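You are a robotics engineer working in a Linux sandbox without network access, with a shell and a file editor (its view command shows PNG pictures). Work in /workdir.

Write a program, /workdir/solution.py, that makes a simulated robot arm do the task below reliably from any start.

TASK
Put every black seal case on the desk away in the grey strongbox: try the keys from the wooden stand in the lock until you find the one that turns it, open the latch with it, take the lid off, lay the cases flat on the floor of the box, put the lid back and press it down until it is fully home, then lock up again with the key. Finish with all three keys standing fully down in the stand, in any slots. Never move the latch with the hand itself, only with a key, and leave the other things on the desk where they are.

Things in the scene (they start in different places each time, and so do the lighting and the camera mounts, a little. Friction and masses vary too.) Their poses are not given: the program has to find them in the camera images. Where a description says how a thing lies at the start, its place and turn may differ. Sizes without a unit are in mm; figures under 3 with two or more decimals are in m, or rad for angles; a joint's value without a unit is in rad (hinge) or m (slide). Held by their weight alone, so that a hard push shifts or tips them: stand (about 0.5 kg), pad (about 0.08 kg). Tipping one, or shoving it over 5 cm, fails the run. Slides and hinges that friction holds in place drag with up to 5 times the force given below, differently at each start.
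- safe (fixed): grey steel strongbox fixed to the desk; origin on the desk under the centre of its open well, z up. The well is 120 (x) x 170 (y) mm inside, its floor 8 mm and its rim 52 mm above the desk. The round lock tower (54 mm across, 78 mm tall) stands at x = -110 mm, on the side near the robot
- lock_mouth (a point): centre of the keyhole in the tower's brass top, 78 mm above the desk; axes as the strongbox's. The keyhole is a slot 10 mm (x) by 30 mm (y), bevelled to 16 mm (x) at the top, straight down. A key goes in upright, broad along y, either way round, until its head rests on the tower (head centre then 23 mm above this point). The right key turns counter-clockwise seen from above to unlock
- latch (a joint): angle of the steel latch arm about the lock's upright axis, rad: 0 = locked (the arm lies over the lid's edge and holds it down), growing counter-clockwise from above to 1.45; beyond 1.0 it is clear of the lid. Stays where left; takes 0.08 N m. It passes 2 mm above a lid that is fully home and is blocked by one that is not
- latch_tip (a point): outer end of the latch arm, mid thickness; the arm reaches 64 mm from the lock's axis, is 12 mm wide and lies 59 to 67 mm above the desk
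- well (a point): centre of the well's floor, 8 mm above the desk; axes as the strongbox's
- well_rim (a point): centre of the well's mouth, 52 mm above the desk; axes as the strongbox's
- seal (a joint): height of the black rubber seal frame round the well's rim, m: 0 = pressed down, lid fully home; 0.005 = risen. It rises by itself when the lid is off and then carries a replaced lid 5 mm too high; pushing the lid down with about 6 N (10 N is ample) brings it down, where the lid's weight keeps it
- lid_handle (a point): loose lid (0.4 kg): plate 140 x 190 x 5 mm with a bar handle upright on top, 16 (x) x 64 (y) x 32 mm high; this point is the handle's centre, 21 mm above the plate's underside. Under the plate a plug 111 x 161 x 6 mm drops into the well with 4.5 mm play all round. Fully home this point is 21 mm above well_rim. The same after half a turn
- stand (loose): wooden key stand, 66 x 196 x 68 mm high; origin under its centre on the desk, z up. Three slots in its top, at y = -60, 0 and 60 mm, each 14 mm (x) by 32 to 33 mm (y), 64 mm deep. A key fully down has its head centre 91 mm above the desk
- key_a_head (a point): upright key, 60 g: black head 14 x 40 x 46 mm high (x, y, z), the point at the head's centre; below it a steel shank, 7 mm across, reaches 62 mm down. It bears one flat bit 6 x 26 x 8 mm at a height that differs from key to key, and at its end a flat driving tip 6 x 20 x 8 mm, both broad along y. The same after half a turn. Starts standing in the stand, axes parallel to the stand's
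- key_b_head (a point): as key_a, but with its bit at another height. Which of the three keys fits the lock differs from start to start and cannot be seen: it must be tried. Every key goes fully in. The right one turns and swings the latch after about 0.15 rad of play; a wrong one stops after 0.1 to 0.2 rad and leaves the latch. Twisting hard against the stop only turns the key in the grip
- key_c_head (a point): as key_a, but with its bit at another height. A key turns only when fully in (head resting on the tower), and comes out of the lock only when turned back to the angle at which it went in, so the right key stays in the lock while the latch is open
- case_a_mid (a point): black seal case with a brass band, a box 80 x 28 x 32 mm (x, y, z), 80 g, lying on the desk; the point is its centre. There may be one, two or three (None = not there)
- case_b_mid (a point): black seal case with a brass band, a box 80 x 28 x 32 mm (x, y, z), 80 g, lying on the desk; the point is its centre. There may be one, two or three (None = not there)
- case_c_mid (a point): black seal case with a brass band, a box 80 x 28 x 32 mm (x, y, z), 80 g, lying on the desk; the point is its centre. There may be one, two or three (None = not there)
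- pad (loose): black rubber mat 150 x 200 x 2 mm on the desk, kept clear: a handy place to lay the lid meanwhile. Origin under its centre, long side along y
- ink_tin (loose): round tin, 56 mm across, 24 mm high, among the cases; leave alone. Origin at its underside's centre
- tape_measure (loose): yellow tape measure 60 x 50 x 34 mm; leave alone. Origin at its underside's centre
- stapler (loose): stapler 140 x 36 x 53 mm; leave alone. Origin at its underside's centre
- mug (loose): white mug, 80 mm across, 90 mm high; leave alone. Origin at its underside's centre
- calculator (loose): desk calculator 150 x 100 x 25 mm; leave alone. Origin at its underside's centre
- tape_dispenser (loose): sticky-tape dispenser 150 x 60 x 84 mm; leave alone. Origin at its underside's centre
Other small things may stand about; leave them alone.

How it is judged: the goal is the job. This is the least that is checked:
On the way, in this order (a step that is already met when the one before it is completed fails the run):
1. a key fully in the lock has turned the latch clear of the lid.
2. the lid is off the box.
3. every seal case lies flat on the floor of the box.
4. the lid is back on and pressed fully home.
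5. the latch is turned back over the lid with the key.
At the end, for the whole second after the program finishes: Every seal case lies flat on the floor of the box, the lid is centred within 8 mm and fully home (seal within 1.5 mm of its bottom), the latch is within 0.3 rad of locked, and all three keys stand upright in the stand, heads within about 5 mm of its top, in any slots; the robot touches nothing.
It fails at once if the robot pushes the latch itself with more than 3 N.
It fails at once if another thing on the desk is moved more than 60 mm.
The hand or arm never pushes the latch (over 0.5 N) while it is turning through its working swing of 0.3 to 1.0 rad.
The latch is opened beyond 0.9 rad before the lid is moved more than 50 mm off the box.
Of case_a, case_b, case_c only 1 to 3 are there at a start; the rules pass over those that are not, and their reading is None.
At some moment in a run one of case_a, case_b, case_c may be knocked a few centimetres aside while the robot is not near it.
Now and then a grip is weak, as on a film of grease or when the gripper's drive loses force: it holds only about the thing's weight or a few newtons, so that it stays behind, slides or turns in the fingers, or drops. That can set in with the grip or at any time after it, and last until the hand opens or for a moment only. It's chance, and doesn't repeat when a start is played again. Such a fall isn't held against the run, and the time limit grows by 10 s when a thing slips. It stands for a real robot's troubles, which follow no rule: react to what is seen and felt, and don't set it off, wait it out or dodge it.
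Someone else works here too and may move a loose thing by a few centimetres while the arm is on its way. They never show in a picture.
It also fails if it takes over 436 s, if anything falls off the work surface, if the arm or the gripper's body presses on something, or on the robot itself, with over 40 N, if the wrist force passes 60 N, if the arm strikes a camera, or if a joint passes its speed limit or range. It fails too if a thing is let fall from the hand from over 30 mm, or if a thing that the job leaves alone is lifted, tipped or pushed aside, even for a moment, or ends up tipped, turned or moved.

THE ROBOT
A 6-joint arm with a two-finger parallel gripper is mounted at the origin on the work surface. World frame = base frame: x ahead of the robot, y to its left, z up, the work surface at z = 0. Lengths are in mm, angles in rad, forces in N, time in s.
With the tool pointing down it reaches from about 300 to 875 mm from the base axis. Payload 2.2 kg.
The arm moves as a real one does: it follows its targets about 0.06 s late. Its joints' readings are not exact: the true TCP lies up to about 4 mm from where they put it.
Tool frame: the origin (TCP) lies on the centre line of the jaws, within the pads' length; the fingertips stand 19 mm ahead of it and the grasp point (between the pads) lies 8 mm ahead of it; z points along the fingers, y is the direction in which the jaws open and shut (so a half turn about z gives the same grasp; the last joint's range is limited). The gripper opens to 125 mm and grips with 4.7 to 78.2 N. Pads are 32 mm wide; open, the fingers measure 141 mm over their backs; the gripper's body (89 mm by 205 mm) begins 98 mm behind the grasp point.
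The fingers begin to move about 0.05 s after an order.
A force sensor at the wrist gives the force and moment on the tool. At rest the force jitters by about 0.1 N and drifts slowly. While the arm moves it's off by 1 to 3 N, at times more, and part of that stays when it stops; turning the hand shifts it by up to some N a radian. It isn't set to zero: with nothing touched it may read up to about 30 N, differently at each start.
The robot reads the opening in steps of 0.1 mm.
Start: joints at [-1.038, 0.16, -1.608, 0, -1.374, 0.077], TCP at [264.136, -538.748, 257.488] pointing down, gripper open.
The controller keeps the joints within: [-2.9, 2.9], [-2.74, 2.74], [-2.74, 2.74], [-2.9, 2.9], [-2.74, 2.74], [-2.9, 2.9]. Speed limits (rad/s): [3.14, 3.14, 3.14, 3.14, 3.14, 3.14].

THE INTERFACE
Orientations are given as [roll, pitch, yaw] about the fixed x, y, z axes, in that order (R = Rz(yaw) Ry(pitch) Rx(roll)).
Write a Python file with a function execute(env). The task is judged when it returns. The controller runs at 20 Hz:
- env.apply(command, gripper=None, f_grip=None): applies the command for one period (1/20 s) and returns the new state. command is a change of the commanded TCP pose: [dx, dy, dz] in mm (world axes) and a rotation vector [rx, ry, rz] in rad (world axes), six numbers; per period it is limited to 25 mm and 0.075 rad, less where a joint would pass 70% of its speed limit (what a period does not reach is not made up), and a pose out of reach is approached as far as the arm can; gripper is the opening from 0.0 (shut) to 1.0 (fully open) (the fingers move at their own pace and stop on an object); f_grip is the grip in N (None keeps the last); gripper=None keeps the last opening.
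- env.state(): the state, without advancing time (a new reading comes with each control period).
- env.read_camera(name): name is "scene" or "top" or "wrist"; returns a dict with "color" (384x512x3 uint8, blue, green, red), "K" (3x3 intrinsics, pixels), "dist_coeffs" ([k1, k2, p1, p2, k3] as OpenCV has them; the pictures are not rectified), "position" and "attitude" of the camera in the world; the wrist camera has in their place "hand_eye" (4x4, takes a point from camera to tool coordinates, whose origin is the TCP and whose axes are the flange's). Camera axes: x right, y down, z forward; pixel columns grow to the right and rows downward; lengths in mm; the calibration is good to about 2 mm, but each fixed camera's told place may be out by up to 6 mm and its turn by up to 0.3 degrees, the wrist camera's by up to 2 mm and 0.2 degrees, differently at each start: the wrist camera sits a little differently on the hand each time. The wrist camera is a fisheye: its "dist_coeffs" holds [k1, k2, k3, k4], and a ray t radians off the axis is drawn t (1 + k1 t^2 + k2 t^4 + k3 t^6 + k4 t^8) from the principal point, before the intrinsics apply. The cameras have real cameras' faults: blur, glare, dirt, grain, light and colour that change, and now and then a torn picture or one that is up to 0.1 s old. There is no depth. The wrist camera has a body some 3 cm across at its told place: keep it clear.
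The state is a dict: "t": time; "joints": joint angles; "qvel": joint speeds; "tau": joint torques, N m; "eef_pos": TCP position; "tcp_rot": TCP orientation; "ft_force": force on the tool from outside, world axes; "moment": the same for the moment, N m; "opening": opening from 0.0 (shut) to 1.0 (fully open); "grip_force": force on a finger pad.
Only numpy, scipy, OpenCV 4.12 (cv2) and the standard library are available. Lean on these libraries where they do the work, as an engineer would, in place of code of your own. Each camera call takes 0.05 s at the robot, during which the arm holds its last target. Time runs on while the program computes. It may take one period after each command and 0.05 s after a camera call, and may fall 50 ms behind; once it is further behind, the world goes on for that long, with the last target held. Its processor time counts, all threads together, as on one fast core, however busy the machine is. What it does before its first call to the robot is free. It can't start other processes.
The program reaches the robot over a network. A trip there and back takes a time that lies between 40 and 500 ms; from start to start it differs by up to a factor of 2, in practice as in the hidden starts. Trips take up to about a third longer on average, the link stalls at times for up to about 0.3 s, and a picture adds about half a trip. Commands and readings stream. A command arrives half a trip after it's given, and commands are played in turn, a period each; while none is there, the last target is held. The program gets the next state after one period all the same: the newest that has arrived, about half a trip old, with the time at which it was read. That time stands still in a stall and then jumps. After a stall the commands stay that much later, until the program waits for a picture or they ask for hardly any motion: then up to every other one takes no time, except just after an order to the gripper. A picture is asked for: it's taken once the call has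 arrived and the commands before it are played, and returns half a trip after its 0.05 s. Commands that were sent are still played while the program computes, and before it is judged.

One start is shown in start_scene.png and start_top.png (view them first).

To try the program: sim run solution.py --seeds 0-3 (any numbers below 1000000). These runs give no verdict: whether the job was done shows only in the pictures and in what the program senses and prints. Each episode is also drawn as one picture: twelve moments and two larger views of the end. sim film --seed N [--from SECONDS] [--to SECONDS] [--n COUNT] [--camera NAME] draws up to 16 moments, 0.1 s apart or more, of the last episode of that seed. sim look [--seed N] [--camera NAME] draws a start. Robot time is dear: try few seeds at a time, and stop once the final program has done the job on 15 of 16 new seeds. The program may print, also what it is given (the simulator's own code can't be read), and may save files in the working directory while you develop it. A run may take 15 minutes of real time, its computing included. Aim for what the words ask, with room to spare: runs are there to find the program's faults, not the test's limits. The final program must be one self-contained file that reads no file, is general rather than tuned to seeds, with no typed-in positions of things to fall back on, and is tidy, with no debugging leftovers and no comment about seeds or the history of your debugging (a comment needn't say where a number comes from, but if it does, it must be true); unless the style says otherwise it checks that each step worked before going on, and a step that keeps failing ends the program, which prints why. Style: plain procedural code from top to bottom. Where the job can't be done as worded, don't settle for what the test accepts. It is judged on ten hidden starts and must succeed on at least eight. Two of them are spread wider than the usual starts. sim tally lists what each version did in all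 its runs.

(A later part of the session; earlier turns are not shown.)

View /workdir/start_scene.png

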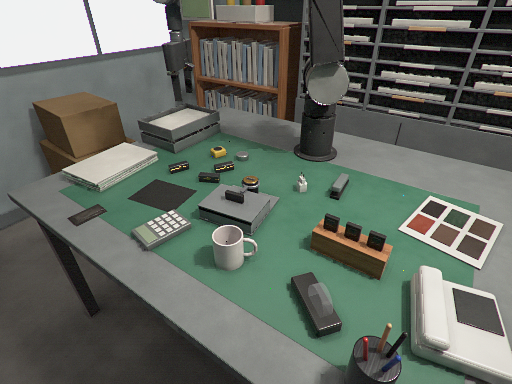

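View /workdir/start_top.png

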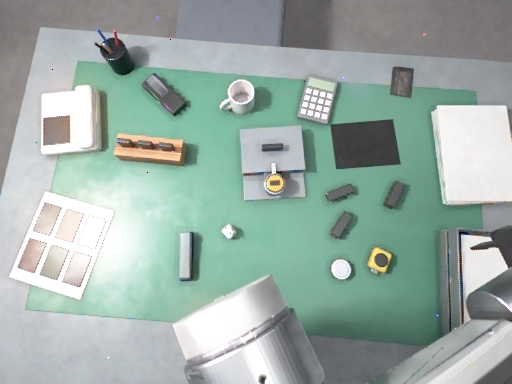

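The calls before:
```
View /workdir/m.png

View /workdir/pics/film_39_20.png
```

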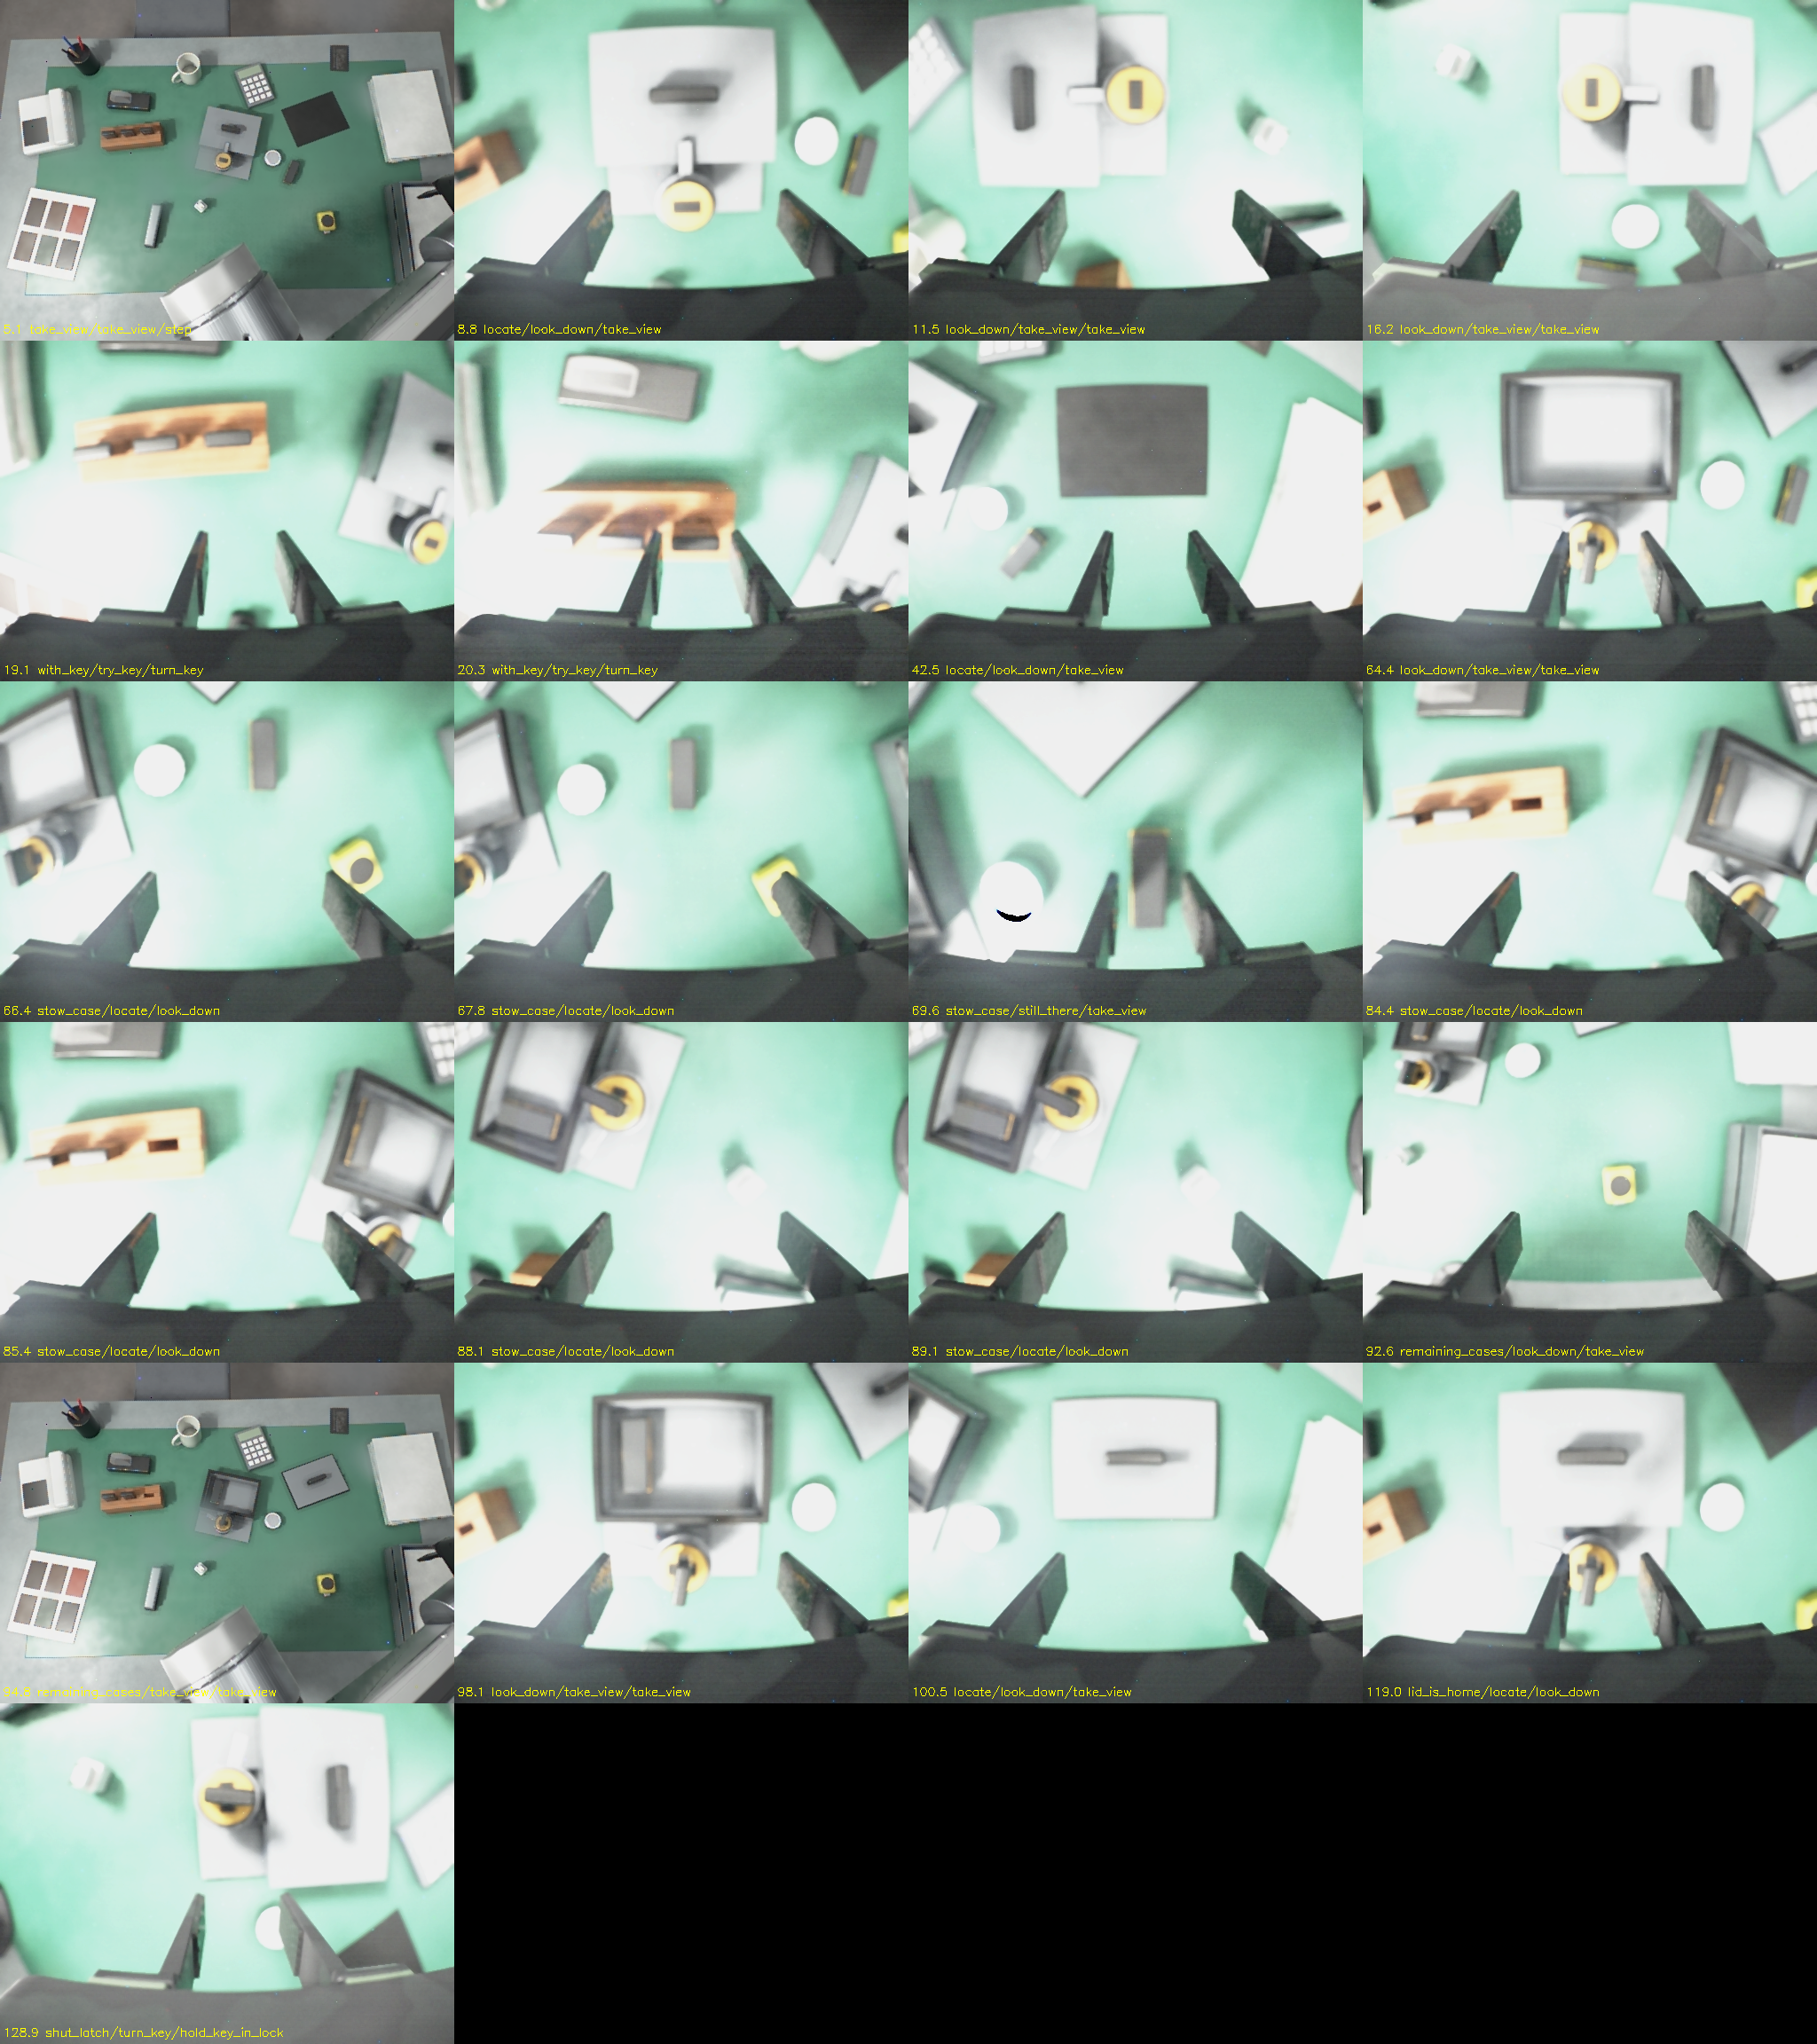

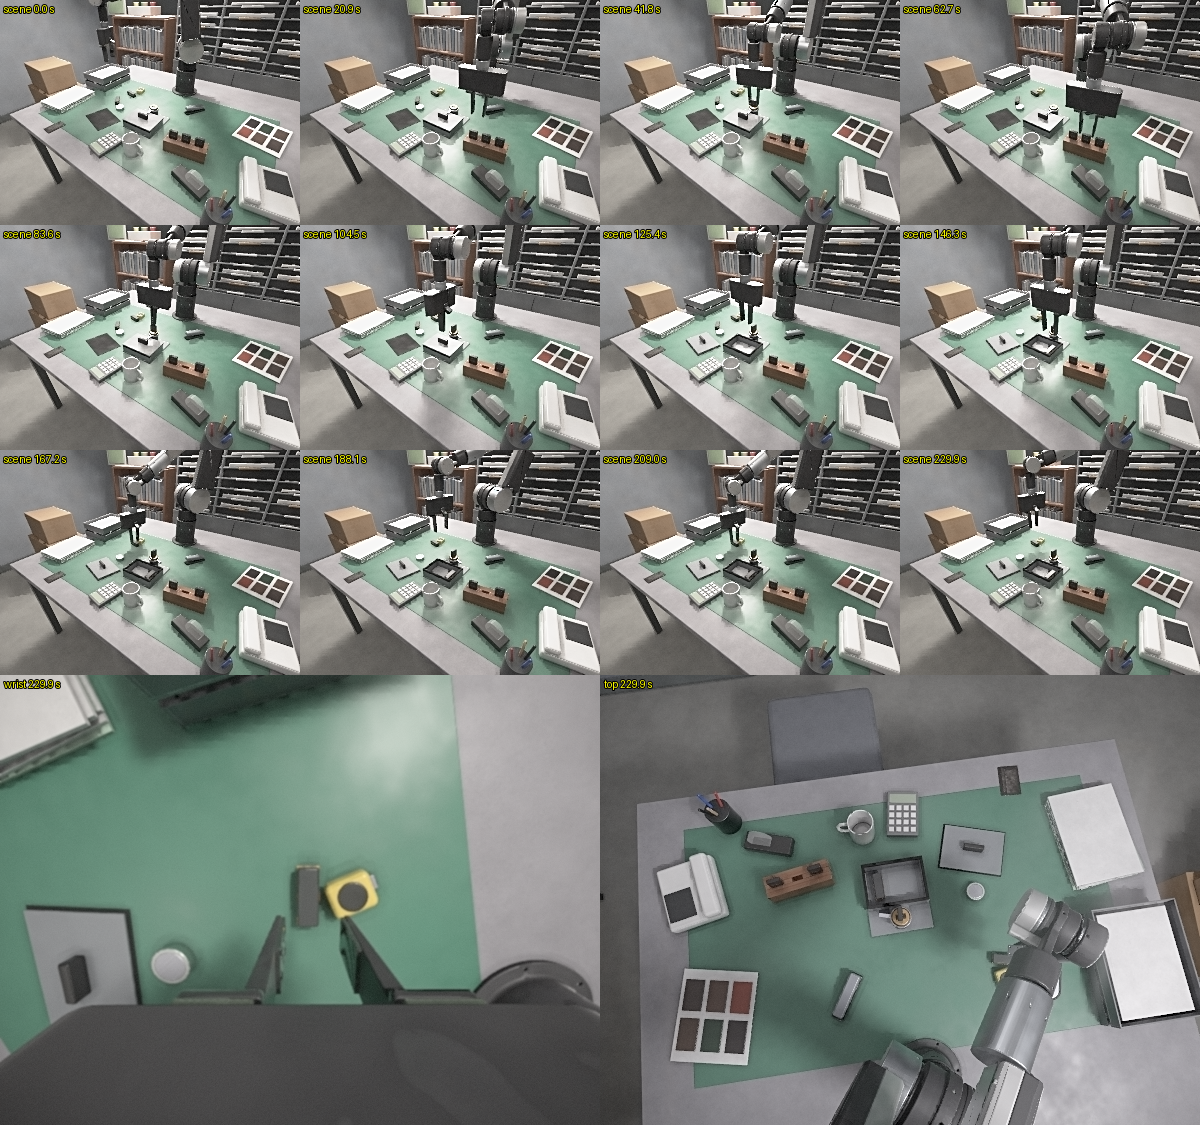

